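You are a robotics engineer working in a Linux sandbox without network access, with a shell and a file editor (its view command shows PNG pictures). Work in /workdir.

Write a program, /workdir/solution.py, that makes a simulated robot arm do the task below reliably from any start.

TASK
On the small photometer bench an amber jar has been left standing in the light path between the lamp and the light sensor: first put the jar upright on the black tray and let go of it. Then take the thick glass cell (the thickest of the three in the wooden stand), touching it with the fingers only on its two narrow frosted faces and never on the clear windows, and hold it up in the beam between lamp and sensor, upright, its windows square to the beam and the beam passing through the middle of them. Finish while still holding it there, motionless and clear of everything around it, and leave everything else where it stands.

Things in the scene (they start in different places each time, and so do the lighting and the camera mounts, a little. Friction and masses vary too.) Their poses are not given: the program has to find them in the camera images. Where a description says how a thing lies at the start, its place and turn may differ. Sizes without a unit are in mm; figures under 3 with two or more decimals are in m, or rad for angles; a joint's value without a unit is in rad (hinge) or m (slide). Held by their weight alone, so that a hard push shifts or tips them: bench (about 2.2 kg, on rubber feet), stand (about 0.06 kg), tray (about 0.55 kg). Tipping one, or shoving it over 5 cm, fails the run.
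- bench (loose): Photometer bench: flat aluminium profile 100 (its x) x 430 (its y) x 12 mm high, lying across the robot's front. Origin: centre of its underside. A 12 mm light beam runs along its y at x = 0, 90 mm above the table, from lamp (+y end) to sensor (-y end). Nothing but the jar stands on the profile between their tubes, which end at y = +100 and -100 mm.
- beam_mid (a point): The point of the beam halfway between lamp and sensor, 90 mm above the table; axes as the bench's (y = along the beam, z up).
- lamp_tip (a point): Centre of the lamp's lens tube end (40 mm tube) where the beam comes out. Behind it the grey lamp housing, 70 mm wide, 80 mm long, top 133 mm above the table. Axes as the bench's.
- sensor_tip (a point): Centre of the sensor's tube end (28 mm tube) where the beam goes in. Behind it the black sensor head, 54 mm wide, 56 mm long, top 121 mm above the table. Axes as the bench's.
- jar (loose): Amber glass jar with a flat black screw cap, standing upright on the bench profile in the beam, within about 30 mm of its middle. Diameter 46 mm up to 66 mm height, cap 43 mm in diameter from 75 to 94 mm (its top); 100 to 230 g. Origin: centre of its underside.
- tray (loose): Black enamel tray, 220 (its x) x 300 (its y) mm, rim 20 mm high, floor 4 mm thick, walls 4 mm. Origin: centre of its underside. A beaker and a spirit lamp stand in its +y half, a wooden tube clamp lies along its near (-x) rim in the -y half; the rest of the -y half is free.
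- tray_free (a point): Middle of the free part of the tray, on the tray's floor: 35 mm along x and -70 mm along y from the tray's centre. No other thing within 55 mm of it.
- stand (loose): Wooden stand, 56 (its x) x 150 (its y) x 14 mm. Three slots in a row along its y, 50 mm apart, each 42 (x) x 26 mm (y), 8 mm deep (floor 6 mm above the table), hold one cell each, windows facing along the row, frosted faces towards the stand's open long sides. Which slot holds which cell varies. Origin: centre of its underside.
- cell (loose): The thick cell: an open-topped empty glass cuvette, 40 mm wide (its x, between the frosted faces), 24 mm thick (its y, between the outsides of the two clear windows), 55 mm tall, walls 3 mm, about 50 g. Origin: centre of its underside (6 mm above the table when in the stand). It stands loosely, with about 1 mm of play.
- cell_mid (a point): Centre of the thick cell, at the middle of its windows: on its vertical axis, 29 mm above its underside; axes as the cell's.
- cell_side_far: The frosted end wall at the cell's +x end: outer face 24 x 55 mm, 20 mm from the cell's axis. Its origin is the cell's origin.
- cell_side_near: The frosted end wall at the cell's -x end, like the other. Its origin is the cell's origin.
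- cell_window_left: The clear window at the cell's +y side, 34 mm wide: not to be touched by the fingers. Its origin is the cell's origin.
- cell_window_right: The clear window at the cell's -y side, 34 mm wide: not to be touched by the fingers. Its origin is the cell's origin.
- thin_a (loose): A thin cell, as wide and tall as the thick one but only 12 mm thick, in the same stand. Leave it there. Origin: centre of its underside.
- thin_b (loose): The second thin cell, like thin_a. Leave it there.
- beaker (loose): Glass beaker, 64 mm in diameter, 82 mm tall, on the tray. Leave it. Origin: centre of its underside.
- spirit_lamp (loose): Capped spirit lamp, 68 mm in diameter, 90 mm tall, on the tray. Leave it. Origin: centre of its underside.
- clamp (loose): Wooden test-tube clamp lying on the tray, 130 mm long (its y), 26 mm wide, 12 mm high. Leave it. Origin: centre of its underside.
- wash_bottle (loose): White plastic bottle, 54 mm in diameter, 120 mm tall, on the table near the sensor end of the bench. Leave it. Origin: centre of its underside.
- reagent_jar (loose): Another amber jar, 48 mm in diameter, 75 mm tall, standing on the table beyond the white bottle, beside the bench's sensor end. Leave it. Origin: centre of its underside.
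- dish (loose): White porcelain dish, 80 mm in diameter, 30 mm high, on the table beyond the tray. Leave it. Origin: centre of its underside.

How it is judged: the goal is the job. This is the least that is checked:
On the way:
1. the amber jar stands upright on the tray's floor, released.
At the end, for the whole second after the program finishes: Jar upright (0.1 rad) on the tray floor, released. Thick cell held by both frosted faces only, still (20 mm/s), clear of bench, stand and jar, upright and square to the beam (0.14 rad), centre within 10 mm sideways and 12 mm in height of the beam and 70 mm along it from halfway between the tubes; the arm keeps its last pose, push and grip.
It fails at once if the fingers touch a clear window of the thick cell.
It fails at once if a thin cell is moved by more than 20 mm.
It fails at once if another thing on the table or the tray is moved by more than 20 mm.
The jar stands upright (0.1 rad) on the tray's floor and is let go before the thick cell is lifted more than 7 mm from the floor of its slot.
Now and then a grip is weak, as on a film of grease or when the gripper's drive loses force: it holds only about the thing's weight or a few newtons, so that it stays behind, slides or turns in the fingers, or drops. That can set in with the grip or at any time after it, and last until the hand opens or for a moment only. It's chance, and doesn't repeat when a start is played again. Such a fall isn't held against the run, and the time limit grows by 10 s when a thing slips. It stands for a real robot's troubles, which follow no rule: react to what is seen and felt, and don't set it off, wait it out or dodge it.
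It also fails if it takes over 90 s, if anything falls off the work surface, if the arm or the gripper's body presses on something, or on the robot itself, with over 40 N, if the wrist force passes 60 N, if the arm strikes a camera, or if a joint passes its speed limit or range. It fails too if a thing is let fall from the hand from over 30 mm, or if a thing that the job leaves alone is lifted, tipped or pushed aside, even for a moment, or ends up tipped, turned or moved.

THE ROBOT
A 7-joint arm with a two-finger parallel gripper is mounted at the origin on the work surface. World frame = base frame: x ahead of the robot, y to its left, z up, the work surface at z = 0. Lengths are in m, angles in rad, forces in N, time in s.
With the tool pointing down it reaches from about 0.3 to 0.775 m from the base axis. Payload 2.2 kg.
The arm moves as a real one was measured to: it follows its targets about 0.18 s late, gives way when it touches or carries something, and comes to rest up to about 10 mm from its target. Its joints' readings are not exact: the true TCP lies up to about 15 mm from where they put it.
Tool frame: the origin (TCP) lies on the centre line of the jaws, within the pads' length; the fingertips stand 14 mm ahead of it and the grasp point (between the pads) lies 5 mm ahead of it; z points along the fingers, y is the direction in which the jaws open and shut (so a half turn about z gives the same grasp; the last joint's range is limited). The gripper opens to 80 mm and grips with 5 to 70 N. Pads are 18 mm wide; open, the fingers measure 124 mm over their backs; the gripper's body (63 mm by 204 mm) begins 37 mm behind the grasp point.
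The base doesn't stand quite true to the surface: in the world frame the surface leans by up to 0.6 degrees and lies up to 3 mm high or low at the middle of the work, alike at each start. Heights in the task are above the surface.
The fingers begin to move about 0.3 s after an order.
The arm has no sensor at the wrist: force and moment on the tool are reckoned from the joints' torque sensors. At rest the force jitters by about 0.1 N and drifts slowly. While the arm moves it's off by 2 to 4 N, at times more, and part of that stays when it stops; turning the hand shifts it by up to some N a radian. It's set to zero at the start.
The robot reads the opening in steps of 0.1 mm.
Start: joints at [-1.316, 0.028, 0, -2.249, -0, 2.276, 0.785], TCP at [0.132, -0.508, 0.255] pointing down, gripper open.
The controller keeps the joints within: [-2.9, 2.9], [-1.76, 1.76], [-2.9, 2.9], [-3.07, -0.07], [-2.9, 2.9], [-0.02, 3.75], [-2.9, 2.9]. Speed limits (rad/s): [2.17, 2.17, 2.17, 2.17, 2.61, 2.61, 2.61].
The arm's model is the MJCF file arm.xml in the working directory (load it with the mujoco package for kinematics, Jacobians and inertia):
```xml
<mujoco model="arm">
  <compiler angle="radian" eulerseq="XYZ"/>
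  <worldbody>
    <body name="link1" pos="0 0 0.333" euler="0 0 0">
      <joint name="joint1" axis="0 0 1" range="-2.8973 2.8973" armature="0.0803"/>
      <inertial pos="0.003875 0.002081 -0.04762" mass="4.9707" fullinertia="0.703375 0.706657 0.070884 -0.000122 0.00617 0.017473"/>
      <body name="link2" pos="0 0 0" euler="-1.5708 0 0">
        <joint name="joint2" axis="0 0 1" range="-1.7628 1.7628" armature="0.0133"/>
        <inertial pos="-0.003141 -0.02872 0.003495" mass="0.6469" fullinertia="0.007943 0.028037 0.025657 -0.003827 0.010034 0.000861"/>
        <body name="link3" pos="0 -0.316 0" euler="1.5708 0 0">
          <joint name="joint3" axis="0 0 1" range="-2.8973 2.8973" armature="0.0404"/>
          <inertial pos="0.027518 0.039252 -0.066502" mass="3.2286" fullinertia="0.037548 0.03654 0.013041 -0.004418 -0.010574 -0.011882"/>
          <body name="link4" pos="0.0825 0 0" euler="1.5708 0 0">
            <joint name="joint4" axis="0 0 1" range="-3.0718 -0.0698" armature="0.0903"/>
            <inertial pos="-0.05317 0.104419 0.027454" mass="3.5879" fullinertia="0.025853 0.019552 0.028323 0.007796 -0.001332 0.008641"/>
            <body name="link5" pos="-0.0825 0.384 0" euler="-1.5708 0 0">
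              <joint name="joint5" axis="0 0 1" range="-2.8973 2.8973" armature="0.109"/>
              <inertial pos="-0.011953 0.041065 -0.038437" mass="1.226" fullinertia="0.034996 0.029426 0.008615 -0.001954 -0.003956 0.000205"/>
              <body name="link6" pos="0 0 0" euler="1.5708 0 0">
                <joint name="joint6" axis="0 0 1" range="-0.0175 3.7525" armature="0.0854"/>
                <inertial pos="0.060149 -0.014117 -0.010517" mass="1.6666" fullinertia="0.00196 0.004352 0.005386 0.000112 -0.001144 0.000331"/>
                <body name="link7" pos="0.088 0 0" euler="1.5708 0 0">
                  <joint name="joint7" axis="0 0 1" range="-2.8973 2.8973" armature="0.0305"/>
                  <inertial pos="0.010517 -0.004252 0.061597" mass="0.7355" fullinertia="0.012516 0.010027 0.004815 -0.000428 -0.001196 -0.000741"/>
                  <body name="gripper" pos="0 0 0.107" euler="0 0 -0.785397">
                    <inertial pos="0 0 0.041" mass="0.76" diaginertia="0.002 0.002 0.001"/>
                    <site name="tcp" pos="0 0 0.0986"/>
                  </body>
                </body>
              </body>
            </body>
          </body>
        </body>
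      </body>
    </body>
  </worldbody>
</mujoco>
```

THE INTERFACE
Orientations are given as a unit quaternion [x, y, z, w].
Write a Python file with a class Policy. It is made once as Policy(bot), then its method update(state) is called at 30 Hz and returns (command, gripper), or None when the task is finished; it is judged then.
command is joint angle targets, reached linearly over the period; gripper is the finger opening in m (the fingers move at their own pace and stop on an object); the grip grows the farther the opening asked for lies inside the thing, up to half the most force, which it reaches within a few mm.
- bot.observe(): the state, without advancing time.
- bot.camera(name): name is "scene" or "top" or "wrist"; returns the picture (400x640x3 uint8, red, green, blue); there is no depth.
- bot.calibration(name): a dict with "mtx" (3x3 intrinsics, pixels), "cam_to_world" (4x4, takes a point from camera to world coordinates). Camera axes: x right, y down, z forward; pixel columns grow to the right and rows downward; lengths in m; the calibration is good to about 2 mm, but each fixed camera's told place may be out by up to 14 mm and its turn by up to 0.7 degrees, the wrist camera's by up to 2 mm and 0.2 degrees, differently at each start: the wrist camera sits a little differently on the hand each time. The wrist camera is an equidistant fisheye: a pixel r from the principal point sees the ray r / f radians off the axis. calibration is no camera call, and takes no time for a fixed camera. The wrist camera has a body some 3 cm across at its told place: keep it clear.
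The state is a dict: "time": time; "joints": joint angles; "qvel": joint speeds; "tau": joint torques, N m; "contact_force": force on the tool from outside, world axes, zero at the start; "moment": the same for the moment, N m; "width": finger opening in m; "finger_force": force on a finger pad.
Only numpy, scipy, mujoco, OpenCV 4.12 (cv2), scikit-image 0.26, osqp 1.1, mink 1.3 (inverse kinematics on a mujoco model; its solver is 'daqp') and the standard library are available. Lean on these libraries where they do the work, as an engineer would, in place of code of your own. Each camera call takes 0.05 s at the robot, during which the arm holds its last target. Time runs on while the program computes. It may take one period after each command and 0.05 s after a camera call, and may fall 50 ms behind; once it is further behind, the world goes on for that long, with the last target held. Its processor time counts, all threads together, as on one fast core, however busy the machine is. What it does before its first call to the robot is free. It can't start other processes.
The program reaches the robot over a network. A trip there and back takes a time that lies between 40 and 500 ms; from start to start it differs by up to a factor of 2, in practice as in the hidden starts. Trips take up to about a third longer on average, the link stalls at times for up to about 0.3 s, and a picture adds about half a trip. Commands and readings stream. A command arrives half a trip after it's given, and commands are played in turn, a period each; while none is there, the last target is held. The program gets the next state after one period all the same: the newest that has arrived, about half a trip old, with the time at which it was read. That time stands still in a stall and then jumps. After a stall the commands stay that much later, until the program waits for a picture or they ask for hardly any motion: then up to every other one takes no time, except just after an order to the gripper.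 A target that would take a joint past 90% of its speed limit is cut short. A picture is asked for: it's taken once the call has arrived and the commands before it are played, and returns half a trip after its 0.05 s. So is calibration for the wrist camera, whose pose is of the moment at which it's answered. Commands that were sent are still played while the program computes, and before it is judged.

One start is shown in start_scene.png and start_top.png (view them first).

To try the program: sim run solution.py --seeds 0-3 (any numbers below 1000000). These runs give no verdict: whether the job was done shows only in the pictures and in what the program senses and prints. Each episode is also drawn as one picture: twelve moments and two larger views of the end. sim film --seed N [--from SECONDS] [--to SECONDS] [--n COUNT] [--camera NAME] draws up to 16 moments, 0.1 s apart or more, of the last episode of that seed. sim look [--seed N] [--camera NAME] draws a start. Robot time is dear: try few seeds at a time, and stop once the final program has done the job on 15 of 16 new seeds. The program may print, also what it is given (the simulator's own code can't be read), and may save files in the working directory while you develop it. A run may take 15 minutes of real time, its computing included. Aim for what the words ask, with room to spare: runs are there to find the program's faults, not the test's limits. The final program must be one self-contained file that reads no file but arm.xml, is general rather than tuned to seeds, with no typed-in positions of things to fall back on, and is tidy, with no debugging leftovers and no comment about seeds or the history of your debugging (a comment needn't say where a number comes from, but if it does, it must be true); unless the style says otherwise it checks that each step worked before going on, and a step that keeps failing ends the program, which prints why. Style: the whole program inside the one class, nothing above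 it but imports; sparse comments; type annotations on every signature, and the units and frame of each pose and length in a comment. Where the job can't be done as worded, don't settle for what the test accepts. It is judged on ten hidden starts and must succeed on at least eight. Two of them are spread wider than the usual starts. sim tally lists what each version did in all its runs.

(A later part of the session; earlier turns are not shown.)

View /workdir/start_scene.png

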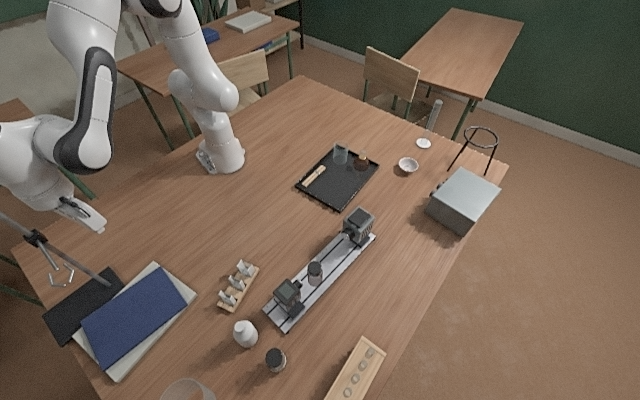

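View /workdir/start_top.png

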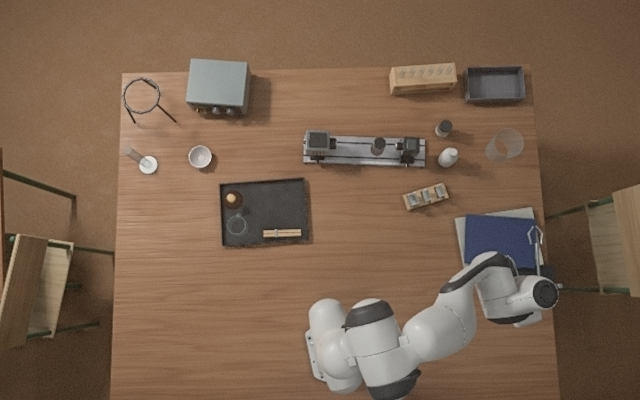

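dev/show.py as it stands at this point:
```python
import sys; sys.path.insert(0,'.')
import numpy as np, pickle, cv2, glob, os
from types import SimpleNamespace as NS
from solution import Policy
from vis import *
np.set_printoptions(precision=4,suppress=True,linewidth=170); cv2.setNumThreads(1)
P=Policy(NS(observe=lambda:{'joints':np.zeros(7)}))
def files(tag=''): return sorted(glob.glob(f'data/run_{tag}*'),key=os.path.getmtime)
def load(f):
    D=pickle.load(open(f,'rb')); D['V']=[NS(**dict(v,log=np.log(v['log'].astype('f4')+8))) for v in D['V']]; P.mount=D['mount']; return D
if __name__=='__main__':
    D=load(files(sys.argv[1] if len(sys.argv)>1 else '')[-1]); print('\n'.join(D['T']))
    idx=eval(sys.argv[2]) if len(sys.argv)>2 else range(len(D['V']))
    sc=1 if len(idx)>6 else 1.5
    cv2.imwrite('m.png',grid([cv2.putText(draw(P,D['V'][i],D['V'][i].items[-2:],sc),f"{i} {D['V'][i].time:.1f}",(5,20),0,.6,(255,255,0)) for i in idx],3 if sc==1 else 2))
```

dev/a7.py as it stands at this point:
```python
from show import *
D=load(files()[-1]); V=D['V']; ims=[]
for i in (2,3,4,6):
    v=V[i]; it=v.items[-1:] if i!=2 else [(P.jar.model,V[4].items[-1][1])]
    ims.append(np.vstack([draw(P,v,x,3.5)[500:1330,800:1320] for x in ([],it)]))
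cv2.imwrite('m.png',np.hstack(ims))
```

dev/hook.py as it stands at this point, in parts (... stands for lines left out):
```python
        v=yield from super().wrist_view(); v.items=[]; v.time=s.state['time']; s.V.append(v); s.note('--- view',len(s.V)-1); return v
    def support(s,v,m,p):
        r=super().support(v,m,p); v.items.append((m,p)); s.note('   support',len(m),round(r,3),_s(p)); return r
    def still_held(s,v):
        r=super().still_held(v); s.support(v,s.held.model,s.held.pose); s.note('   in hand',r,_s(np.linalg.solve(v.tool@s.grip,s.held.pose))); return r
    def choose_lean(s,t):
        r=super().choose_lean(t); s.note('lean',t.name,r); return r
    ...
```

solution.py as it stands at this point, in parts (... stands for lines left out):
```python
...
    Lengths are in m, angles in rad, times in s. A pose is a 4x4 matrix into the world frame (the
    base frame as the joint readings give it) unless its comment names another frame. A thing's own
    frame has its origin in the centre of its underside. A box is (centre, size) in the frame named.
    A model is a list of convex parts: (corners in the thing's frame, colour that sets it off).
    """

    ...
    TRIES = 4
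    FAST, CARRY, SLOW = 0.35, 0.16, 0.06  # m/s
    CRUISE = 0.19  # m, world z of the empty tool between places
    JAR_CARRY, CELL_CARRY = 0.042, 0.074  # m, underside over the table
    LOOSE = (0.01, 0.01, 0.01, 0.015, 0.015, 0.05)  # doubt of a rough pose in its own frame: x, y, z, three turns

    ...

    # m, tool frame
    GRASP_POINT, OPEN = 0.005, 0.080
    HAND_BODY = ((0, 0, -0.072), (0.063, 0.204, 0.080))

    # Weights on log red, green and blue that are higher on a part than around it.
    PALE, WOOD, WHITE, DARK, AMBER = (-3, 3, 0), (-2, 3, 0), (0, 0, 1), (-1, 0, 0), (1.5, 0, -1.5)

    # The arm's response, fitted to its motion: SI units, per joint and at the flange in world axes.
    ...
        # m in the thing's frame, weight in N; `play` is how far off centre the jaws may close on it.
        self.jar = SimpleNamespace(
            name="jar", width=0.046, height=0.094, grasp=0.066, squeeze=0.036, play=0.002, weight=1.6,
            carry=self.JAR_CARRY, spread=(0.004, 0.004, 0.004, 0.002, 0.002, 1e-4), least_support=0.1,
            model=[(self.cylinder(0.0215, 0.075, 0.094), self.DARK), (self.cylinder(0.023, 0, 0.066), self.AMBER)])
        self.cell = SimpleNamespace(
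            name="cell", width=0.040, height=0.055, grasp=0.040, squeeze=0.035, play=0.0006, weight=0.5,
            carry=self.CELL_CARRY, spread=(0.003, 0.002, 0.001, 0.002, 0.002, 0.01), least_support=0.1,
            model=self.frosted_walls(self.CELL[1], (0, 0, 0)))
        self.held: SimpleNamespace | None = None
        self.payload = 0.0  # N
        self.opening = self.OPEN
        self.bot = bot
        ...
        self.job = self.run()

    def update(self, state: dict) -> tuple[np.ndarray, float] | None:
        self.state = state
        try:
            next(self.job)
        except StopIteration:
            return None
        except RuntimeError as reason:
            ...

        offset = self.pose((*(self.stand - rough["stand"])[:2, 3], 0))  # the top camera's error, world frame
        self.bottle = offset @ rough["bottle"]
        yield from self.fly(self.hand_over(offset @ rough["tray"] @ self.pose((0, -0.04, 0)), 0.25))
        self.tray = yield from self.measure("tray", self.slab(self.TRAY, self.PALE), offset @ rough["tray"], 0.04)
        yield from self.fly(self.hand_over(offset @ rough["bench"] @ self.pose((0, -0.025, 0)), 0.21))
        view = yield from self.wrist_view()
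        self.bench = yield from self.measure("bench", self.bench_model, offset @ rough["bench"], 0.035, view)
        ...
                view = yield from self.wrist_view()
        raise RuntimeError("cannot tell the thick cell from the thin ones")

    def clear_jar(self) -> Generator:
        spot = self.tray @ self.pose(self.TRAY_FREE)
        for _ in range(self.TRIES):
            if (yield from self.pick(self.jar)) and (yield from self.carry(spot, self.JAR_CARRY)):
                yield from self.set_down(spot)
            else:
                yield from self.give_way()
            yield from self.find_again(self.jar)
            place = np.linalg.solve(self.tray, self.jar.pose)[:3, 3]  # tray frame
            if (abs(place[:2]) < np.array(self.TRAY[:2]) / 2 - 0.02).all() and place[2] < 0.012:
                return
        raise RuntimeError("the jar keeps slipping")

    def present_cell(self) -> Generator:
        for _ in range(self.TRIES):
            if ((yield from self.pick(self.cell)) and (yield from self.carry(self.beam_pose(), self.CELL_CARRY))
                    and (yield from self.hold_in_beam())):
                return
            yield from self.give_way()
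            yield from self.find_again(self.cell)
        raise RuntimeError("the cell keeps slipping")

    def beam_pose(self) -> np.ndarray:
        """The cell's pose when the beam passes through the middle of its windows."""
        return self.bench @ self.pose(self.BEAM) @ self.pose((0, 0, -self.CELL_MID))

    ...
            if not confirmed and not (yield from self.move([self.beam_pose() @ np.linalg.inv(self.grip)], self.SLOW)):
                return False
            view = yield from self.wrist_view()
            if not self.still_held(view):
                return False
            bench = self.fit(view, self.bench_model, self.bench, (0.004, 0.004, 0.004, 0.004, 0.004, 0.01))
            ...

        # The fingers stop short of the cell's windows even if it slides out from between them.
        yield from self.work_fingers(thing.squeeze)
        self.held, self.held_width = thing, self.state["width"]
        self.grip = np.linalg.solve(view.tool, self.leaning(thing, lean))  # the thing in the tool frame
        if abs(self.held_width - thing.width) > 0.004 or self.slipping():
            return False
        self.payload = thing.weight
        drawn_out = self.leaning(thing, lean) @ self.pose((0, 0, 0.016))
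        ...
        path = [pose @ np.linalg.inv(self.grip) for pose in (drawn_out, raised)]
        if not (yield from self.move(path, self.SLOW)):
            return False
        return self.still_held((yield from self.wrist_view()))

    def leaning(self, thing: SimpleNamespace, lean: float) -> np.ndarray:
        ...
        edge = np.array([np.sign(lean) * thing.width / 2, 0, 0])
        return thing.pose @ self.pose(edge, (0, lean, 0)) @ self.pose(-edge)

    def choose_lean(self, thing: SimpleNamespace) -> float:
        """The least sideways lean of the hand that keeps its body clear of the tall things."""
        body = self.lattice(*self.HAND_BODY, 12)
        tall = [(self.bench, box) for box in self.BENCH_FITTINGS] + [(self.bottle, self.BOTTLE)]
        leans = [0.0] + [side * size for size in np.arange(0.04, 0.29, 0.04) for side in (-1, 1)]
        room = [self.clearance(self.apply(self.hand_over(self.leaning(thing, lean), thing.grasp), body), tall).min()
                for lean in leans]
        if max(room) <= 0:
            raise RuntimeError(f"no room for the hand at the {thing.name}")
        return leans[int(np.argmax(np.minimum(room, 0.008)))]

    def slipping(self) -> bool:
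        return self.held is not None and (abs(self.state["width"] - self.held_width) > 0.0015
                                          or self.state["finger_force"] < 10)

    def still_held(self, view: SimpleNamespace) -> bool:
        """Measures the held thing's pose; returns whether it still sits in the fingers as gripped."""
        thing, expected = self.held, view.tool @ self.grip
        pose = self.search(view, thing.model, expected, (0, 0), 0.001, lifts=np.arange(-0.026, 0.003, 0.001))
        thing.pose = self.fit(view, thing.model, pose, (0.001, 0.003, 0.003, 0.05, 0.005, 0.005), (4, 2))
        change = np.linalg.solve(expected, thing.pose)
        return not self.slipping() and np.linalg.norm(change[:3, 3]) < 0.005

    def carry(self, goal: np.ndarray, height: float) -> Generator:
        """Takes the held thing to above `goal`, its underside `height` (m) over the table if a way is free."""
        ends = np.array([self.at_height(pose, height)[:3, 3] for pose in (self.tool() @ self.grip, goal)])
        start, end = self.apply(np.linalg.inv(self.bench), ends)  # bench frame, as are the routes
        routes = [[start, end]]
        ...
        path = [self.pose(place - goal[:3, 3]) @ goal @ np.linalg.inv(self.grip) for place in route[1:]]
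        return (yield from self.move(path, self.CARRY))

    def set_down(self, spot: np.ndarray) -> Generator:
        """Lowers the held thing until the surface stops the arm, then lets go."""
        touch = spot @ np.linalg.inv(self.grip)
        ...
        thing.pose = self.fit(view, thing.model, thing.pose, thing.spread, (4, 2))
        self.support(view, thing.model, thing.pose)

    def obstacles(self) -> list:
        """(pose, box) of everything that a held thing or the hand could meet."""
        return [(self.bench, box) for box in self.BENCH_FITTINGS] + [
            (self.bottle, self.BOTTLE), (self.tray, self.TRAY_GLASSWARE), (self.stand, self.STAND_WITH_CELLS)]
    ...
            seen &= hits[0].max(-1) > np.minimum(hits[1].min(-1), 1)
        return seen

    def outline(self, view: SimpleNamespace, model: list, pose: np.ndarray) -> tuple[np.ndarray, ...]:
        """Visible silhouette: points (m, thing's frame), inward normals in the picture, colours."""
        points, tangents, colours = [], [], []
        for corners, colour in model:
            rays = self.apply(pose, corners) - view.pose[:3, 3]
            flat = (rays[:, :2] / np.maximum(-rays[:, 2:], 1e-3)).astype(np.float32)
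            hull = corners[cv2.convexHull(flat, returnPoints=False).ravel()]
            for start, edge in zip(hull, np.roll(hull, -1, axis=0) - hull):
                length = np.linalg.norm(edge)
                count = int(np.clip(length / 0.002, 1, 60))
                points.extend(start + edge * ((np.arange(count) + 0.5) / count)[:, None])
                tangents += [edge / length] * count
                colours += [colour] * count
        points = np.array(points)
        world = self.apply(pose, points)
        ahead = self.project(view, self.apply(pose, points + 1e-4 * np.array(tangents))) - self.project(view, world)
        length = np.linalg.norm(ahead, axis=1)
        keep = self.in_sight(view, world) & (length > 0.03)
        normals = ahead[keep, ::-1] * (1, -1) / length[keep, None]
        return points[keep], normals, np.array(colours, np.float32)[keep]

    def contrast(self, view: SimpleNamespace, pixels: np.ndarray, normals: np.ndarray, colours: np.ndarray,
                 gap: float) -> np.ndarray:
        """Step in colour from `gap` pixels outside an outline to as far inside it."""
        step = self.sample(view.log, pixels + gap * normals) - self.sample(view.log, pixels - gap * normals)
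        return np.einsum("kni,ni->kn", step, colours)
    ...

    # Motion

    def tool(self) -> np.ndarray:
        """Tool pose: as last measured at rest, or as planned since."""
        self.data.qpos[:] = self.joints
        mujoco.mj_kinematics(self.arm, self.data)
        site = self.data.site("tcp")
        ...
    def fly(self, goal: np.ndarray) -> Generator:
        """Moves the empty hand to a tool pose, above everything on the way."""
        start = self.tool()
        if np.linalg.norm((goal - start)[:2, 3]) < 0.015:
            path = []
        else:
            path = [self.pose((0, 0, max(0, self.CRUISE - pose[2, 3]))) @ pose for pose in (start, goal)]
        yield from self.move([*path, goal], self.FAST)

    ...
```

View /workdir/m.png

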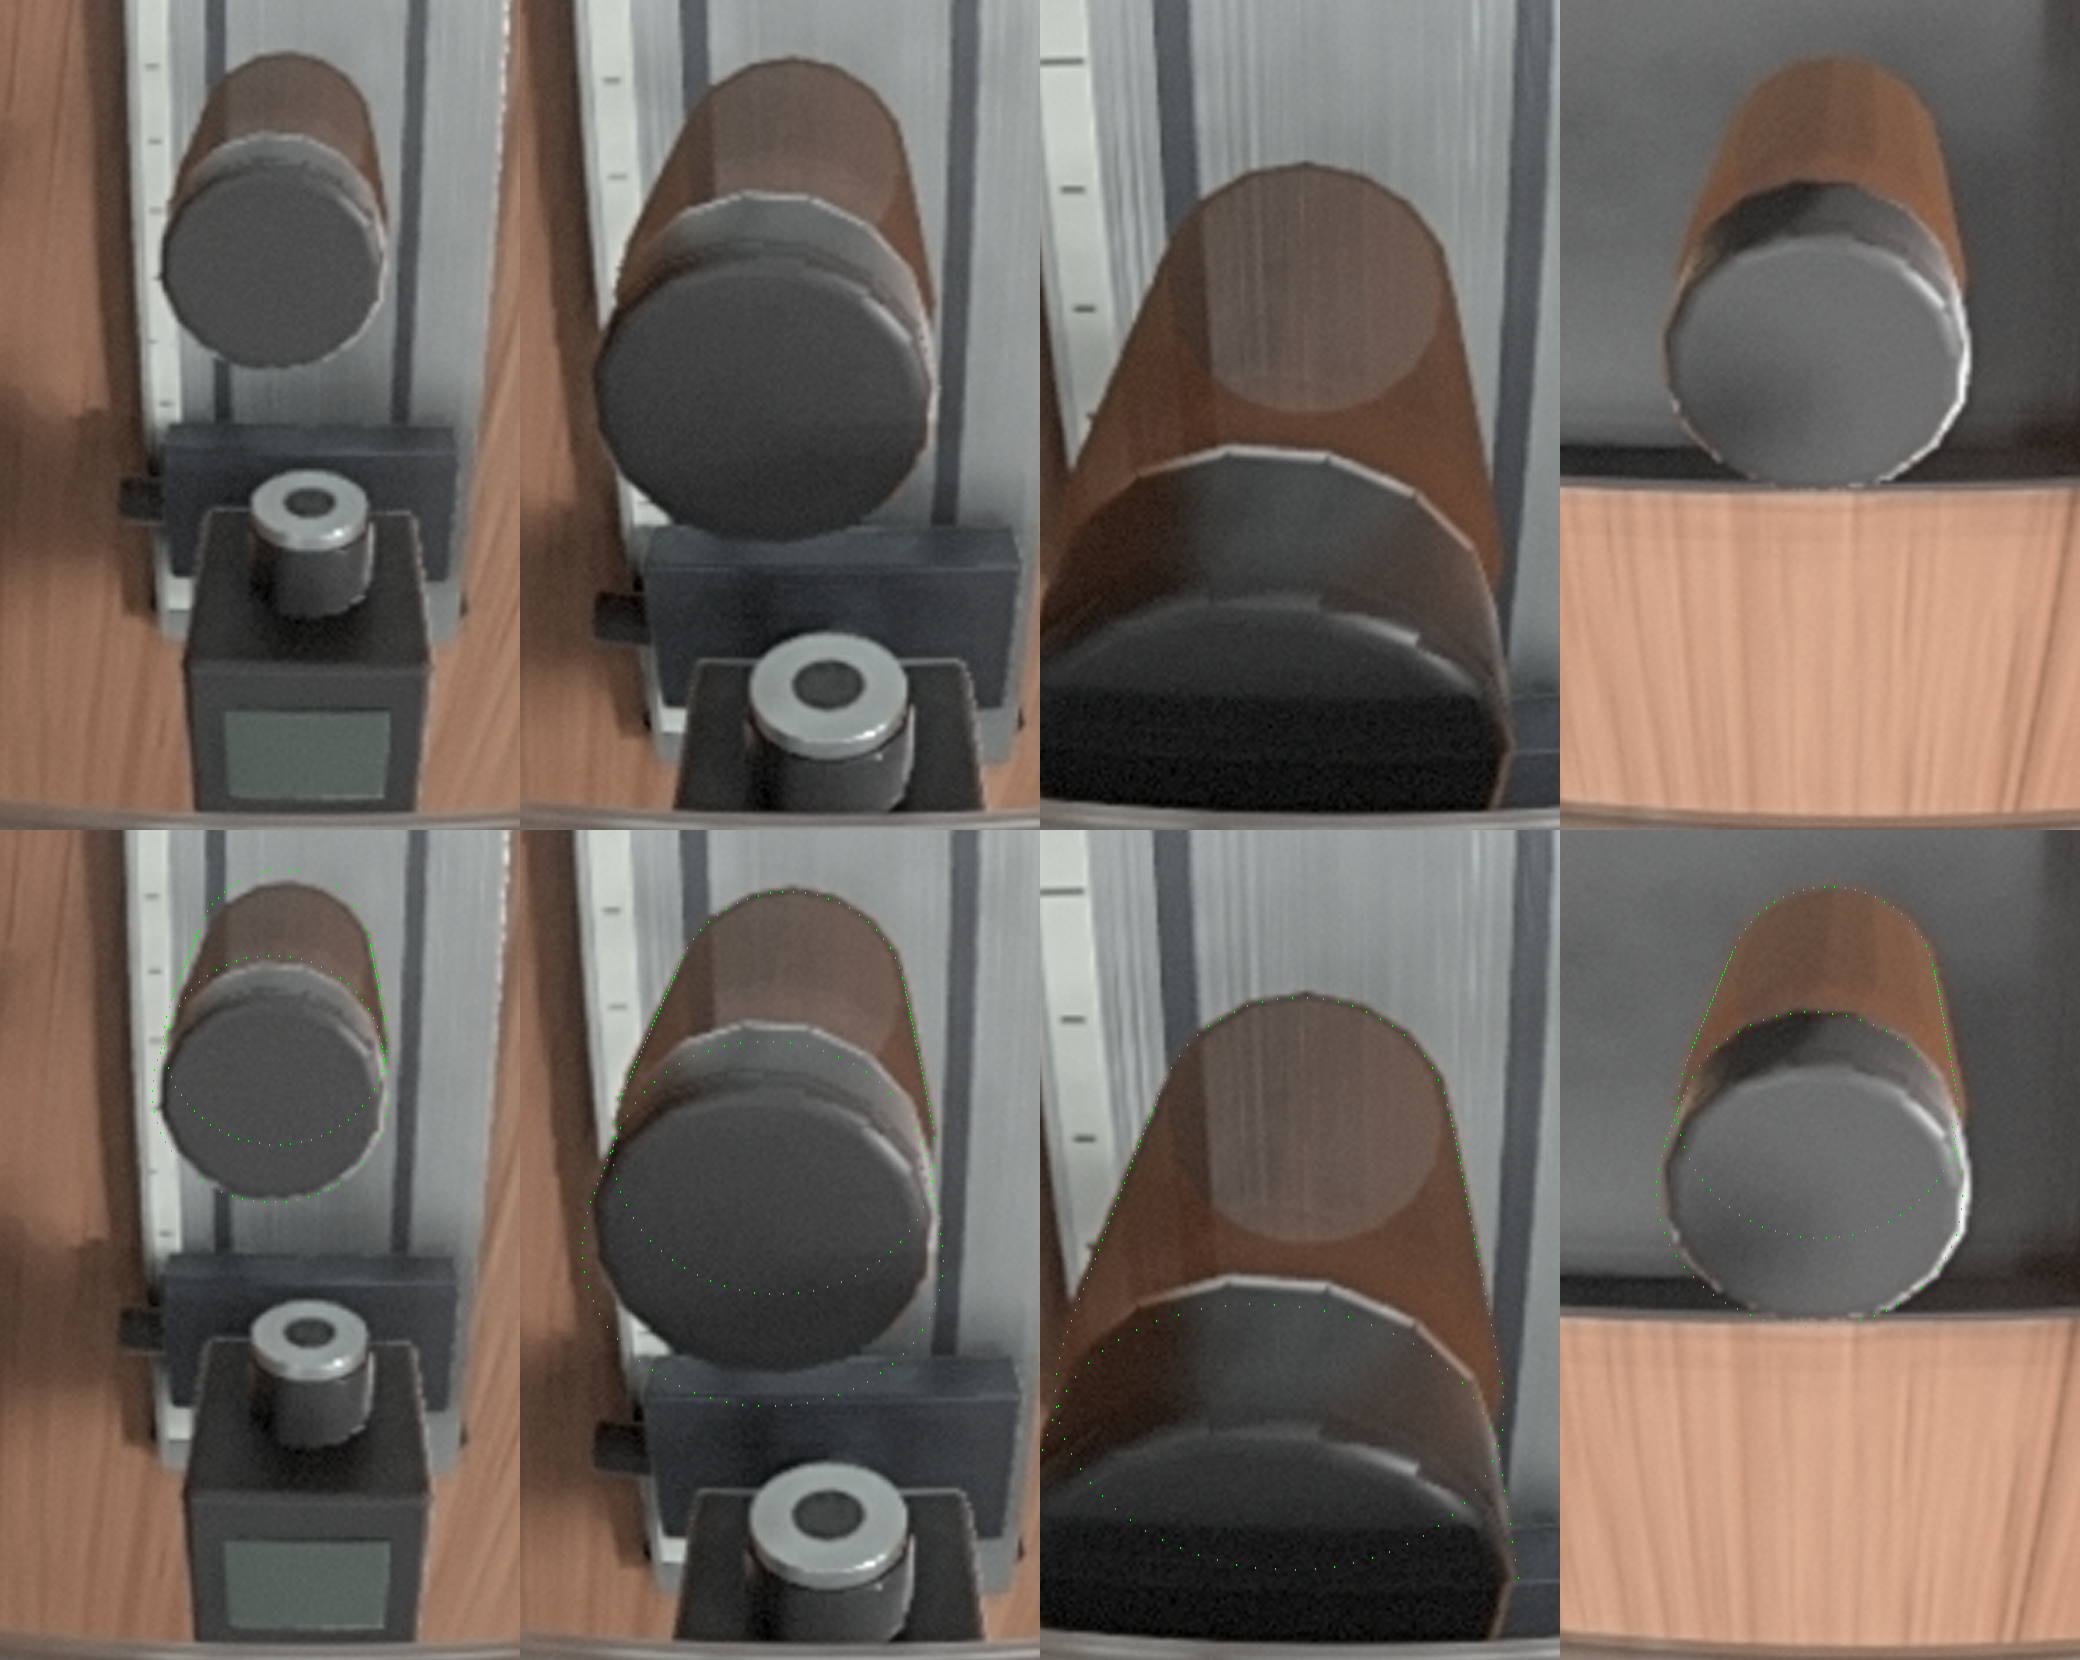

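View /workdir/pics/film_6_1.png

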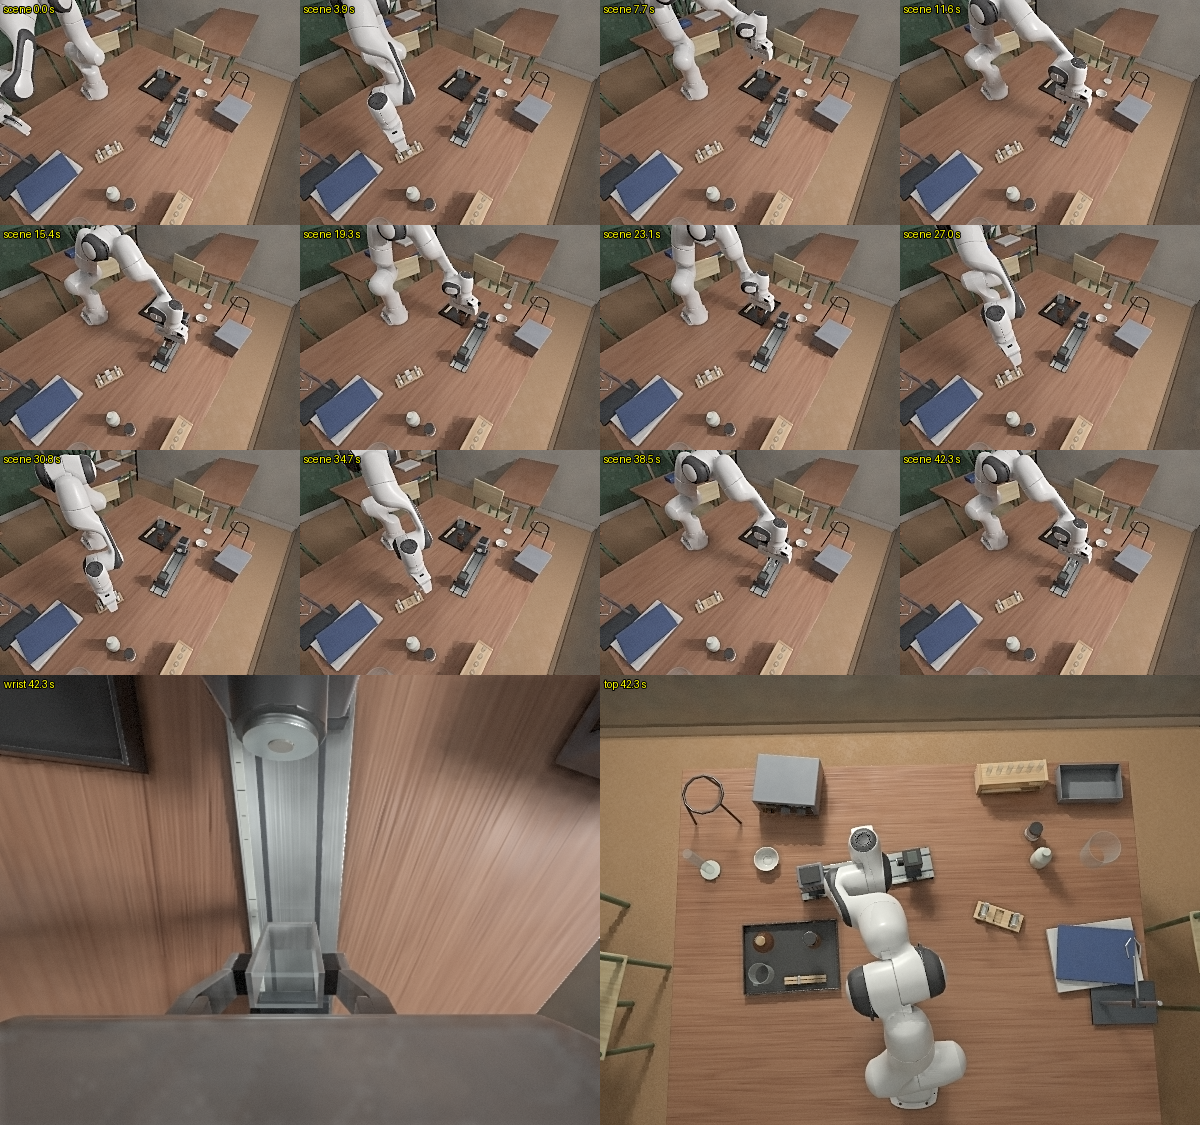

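```bash
cd /workdir; python - <<'E'
s=open('solution.py').read()
def rep(a,b):
    global s
    assert s.count(a)==1,(s.count(a),a); s=s.replace(a,b)
def between(a,b,new):
    global s
    i=s.index(a); j=s.index(b,i); s=s[:i]+new+s[j:]
rep('''    A model is a list of convex parts: (corners in the thing's frame, colour that sets it off).''','''    A model is a list of convex parts (corners in the thing's frame, colour that sets the part off),
    of which the later ones hide the earlier ones.''')
rep('''    PALE, WOOD, WHITE, DARK, AMBER = (-3, 3, 0), (-2, 3, 0), (0, 0, 1), (-1, 0, 0), (1.5, 0, -1.5)''',
'''    PALE, WOOD, WHITE = (-3, 3, 0), (-2, 3, 0), (0, 0, 1)
    DARK, BLACK, AMBER = (-1, 0, 0), (-2, 0, 1.5), (1.2, 0, -1.7)''')
rep('''model=[(self.cylinder(0.0215, 0.075, 0.094), self.DARK), (self.cylinder(0.023, 0, 0.066), self.AMBER)])''',
'''model=[(self.cylinder(0.0228, 0.001, 0.066), self.AMBER), (self.cylinder(0.0213, 0.075, 0.093), self.BLACK)])''')
rep('0.042, 0.074','0.060, 0.074')
rep('self.pose((0, -0.025, 0)), 0.21)','self.pose((0, -0.005, 0)), 0.23)')
rep('self.pose((0, -0.04, 0)), 0.25)','self.pose((0, -0.01, 0)), 0.26)')
between('    def outline(','    def contrast(','''    def outline(self, view: SimpleNamespace, model: list, pose: np.ndarray) -> tuple[np.ndarray, ...]:
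        """Visible silhouette: points (m, thing's frame), inward normals in the picture, colours."""
        eye = np.linalg.solve(pose, view.pose)[:3, 3]  # thing's frame
        rows = np.zeros((0, 9))
        for corners, colour in model:
            rays = self.apply(pose, corners) - view.pose[:3, 3]
            flat = (rays[:, :2] / np.maximum(-rays[:, 2:], 1e-3)).astype(np.float32)
            hull = corners[cv2.convexHull(flat, returnPoints=False).ravel()]
            edges = np.roll(hull, -1, axis=0) - hull
            rows = rows[((rows[:, :3] - eye) @ np.cross(hull - eye, edges).T > 0).any(1)]
            lengths = np.linalg.norm(edges, axis=1)
            counts = np.clip(lengths / 0.002, 1, 60).astype(int)
            which = np.repeat(np.arange(len(hull)), counts)
            share = np.concatenate([(np.arange(count) + 0.5) / count for count in counts])
            rows = np.r_[rows, np.c_[hull[which] + edges[which] * share[:, None], edges[which] / lengths[which, None],
                                     np.tile(colour, (len(which), 1))]]
        points, tangents, colours = np.hsplit(rows, 3)
        world = self.apply(pose, points)
        ahead = self.project(view, self.apply(pose, points + 1e-4 * tangents)) - self.project(view, world)
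        length = np.linalg.norm(ahead, axis=1)
        keep = self.in_sight(view, world) & (length > 0.03)
        return points[keep], ahead[keep, ::-1] * (1, -1) / length[keep, None], colours[keep]

''')
rep('''    HAND_BODY = ((0, 0, -0.072), (0.063, 0.204, 0.080))''','''    HAND = (((0, 0, -0.072), (0.063, 0.204, 0.080)), ((0.076, 0.006, -0.078), (0.030, 0.030, 0.030)),
            ((0, 0, -0.009), (0.022, 0.110, 0.046)))  # body, camera, fingers''')
rep('''        self.held: SimpleNamespace | None = None
''','''        self.hand_points = np.concatenate([self.lattice(*box, count) for box, count in zip(self.HAND, (10, 2, 3))])
        self.least_width = self.least_force = -np.inf  # m and N below which the grip has slipped
''')
between('    def clear_jar(','    def beam_pose(','''    def clear_jar(self) -> Generator:
        jar, spot = self.jar, self.tray @ self.pose(self.TRAY_FREE)
        for _ in range(self.TRIES):
            if not ((yield from self.pick(jar)) and (yield from self.carry(jar, spot))
                    and (yield from self.set_down(jar, spot))):
                yield from self.give_way(jar)
            yield from self.let_go(jar)
            yield from self.find_again(jar)
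            if self.footing(jar.pose[:3, 3], jar.width / 2 - 0.003)[0] == "tray":
                return
        raise RuntimeError("the jar keeps slipping")

    def present_cell(self) -> Generator:
        cell = self.cell
        for _ in range(self.TRIES):
            if ((yield from self.pick(cell)) and (yield from self.carry(cell, self.beam_pose()))
                    and (yield from self.hold_in_beam())):
                return
            yield from self.give_way(cell)
            yield from self.let_go(cell)
            yield from self.find_again(cell)
        raise RuntimeError("the cell keeps slipping")

''')
rep('if not self.still_held(view):','if not self.still_held(self.cell, view):')
rep('''        self.held, self.held_width = thing, self.state["width"]
''','''        self.least_width, self.least_force = max(self.state["width"] - 0.001, thing.width - 0.004), 10
''')
rep('if abs(self.held_width - thing.width) > 0.004 or self.slipping():','if self.slipping() or self.state["width"] > thing.width + 0.003:')
rep('self.still_held((yield','self.still_held(thing, (yield')
between('    def choose_lean(','        thing.pose = self.fit(view, thing.model, pose, (0.001','''    def choose_lean(self, thing: SimpleNamespace) -> float:
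        """The least sideways lean of the hand that keeps it clear of the tall things."""
        leans = [0.0] + [side * size for size in np.arange(0.04, 0.29, 0.04) for side in (-1, 1)]
        room = [self.hand_room(self.hand_over(self.leaning(thing, lean), thing.grasp)) for lean in leans]
        if max(room) <= 0:
            raise RuntimeError(f"no room for the hand at the {thing.name}")
        return leans[int(np.argmax(np.minimum(room, 0.008)))]

    def slipping(self) -> bool:
        return self.state["width"] < self.least_width or self.state["finger_force"] < self.least_force

    def still_held(self, thing: SimpleNamespace, view: SimpleNamespace) -> bool:
        """Measures the held thing's pose; returns whether it still sits in the fingers as gripped."""
        expected = view.tool @ self.grip
        slides = np.arange(thing.grasp - thing.height - 0.010, 0.003, 0.001)
        pose = self.search(view, thing.model, expected, (0, 0), 0.001, lifts=slides)
''')
rep('''    def carry(self, goal: np.ndarray, height: float) -> Generator:
        """Takes the held thing to above `goal`, its underside `height` (m) over the table if a way is free."""
''','''    def carry(self, thing: SimpleNamespace, goal: np.ndarray) -> Generator:
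        """Takes the held thing to above `goal`, low if a way is free; returns False on a slip."""
        height = thing.carry
''')
between('    def set_down(','    def obstacles(','''    def set_down(self, thing: SimpleNamespace, spot: np.ndarray) -> Generator:
        """Lowers the held thing until the surface stops the arm; returns False if it falls out first."""
        self.least_width, self.least_force = thing.squeeze + 0.002, -np.inf
        touch = spot @ np.linalg.inv(self.grip)
        for depth in np.arange(0.006, 0.030, 0.006):
            goal = self.pose((0, 0, -depth)) @ touch
            if not (yield from self.move([goal], self.SLOW)):
                return False
            yield from self.come_to_rest()
            if self.tool()[2, 3] - goal[2, 3] > 0.003:
                thing.pose = self.standing(self.tool() @ self.grip, spot[2, 3])
                return True
        raise RuntimeError(f"found no surface under the {thing.name}")

    def let_go(self, thing: SimpleNamespace) -> Generator:
        self.payload, self.least_width, self.least_force = 0.0, -np.inf, -np.inf
        self.command = self.drive(self.joints, np.zeros(7), np.zeros(7))
        yield from self.work_fingers(thing.width + 0.026)

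    def give_way(self, thing: SimpleNamespace) -> Generator:
        """After a slip: stands the thing on the nearest flat place if it is still between the fingers."""
        print(f"The {thing.name} slipped at {self.state['time']:.1f} s.")
        self.least_width, self.least_force = thing.squeeze + 0.002, -np.inf
        view = yield from self.wrist_view()
        if not self.slipping():
            self.still_held(thing, view)
            self.grip = np.linalg.solve(view.tool, thing.pose)
            spot = self.landing(thing)
            above = self.pose((0, 0, max(0, thing.pose[2, 3] - spot[2, 3]))) @ spot @ np.linalg.inv(self.grip)
            if (yield from self.move([above], self.CARRY)) and (yield from self.set_down(thing, spot)):
                return
            yield from self.come_to_rest()
        thing.pose = self.standing(self.last_held, self.footing(self.last_held[:3, 3], 0)[1])

    def landing(self, thing: SimpleNamespace) -> np.ndarray:
        """The nearest pose in which the thing stands firmly, with room for the hand."""
        here = thing.pose[:3, 3]
        name, level = self.footing(here, 0)
        if name == "slot" and here[2] - level < 0.009:
            return self.standing(thing.pose, level)
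        steps = np.arange(-0.15, 0.151, 0.01)
        for shift in sorted(product(steps, steps, [0]), key=np.linalg.norm):
            name, level = self.footing(here + shift, thing.width / 2 + 0.008)
            spot = self.standing(self.pose(shift) @ thing.pose, level)
            if (name in ("table", "bench", "tray") and self.clearance(spot[None, :3, 3], self.obstacles())[0] > 0.055
                    and self.hand_room(self.hand_over(spot, thing.grasp)) > 0.005):
                return spot
        raise RuntimeError(f"nowhere to put the {thing.name} down")

    def find_again(self, thing: SimpleNamespace) -> Generator:
        """Backs off and finds the thing standing near where it left the fingers."""
        yield from self.fly(self.hand_over(thing.pose @ self.pose((0, -0.015, 0)), thing.height + 0.06))
        view = yield from self.wrist_view()
        options = []
        for span in (0.01, 0.06):
            pose = self.search(view, thing.model, thing.pose, (span, span), span / 30, thing.turns)
            pose = self.standing(pose, self.footing(pose[:3, 3], 0)[1])
            pose = self.search(view, thing.model, pose, (0.006, 0.006), 0.001, thing.turns)
            pose = self.fit(view, thing.model, pose, (0.004, 0.004, 0.003, 0.005, 0.005, thing.spread[5] * 5))
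            options.append((self.support(view, thing.model, pose), pose))
            if options[-1][0] > 0.4:
                thing.pose = pose
                return
        raise RuntimeError(f"the {thing.name} is not standing where it left the fingers")

    def footing(self, place: np.ndarray, radius: float) -> tuple[str, float]:
        """What lies under a disc of `radius` (m) about a world point, and that surface's world z."""
        slot = self.stand @ self.pose(self.SLOTS[self.slot])
        for name, pose, size, floor in (("slot", slot, (0.008, 0.008), 0), ("stand", self.stand, self.STAND, self.STAND[2]),
                                        ("bench", self.bench, self.BENCH, self.BENCH[2]),
                                        ("tray", self.tray, self.TRAY, self.TRAY_FREE[2])):
            local = self.apply(np.linalg.inv(pose), place)
            outside = (abs(local[:2]) - np.array(size[:2]) / 2).max()
            if outside <= radius:
                return name if outside <= -radius else "edge", self.apply(pose, np.r_[local[:2], floor])[2]
        return "table", self.table_level(place)

    def standing(self, pose: np.ndarray, level: float) -> np.ndarray:
        """The pose stood upright like the nearest piece of furniture, at world z `level`."""
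        near = [self.bench, self.tray, self.stand]
        near = near[np.argmin([np.linalg.norm((other - pose)[:2, 3]) for other in near])]
        upright = near @ self.pose(turn=(0, 0, self.yaw(pose) - self.yaw(near)))
        upright[:3, 3] = *pose[:2, 3], level
        return upright

    def hand_room(self, tool: np.ndarray) -> float:
        """Distance (m) from the hand at a tool pose to the nearest tall thing other than the cells."""
        return float(self.clearance(self.apply(tool, self.hand_points), self.obstacles()[:-1]).min())

''')
rep('''        """(pose, box) of everything that a held thing or the hand could meet."""''','''        """(pose, box) of everything that a held thing or the hand could meet, the stand last."""''')
rep('least_support=0.1,\n            model=[','least_support=0.1, turns=(0,),\n            model=[')
rep('least_support=0.1,\n            model=self','least_support=0.1, turns=np.linspace(-0.5, 0.5, 11),\n            model=self')
rep('''        self.state = state
        try:''','''        self.state = state
        if self.payload and not self.slipping():
            self.last_held = self.tool(state["joints"]) @ self.grip
        try:''')
rep('''    def tool(self) -> np.ndarray:
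        """Tool pose: as last measured at rest, or as planned since."""
        self.data.qpos[:] = self.joints''','''    def tool(self, joints: np.ndarray | None = None) -> np.ndarray:
        """Tool pose; by default as last measured at rest, or as planned since."""
        self.data.qpos[:] = self.joints if joints is None else joints''')
rep('''  # the thing in the tool frame
''','''  # the thing in the tool frame
        self.last_held = thing.pose
''')
rep("path = [self.pose((0, 0, max(0, self.CRUISE - pose[2, 3]))) @ pose for pose in (start, goal)]","path = [self.pose((0, 0, max(0, self.CRUISE - pose[2, 3]))) @ pose for pose in (start, goal)]")
rep("[:2, 3]) < 0.015:\n            path = []","[:2, 3]) < 0.03:\n            path = [self.pose((0, 0, max(0, goal[2, 3] - start[2, 3]))) @ start]")
open('solution.py','w').write(s)
h=open('dev/hook.py').read()
h=h.replace("def still_held(s,v):","def still_held(s,t,v):").replace("still_held(v)","still_held(t,v)").replace("s.held.","t.")
open('dev/hook.py','w').write(h)
E
cat > dev/a7.py <<'E'
from show import *
from scipy.spatial.transform import Rotation as R
def s(T): return (np.r_[T[:3,3],R.from_matrix(T[:3,:3]).as_euler('xyz')]*1000).round(1)
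D=load(files()[-1]); V=D['V']; ims=[]
for i in (2,3,4,5,6):
    v=V[i]; g=v.items[-1][1] if i!=2 else V[4].items[-1][1]
    p=P.fit(v,P.jar.model,P.search(v,P.jar.model,g,(.007,.005),.001),P.jar.spread,(4,2)); print(s(p),P.support(v,P.jar.model,p))
    ims.append(draw(P,v,[(P.jar.model,p)],3)[400:1150,700:1100])
cv2.imwrite('m.png',np.hstack(ims))
v=V[0]
for i in range(3):
    p=P.fit(v,P.stand_model(i),v.items[0][1],P.LOOSE,(4,2)); print(P.support(v,P.stand_model(i),p))
E
python dev/a7.py
```

View /workdir/m.png

```text
[582.5  88.8  13.2 -11.1  -2.3 168.9] 0.8389571089085869
[581.6  92.1  17.6 -11.2  -1.5 168.8] 0.6095180236317276
[581.5  93.9  18.7 -11.3  -1.1 168.8] 0.776464588232875
[581.3  93.3  49.3 -18.3  -2.3 168.5] 0.6317551304726013
[368.1 303.3   3.9  -2.  -17.6  51.1] 0.7643689560429433
0.6007639139678794
0.7856469422526481
0.6947297164076354
```

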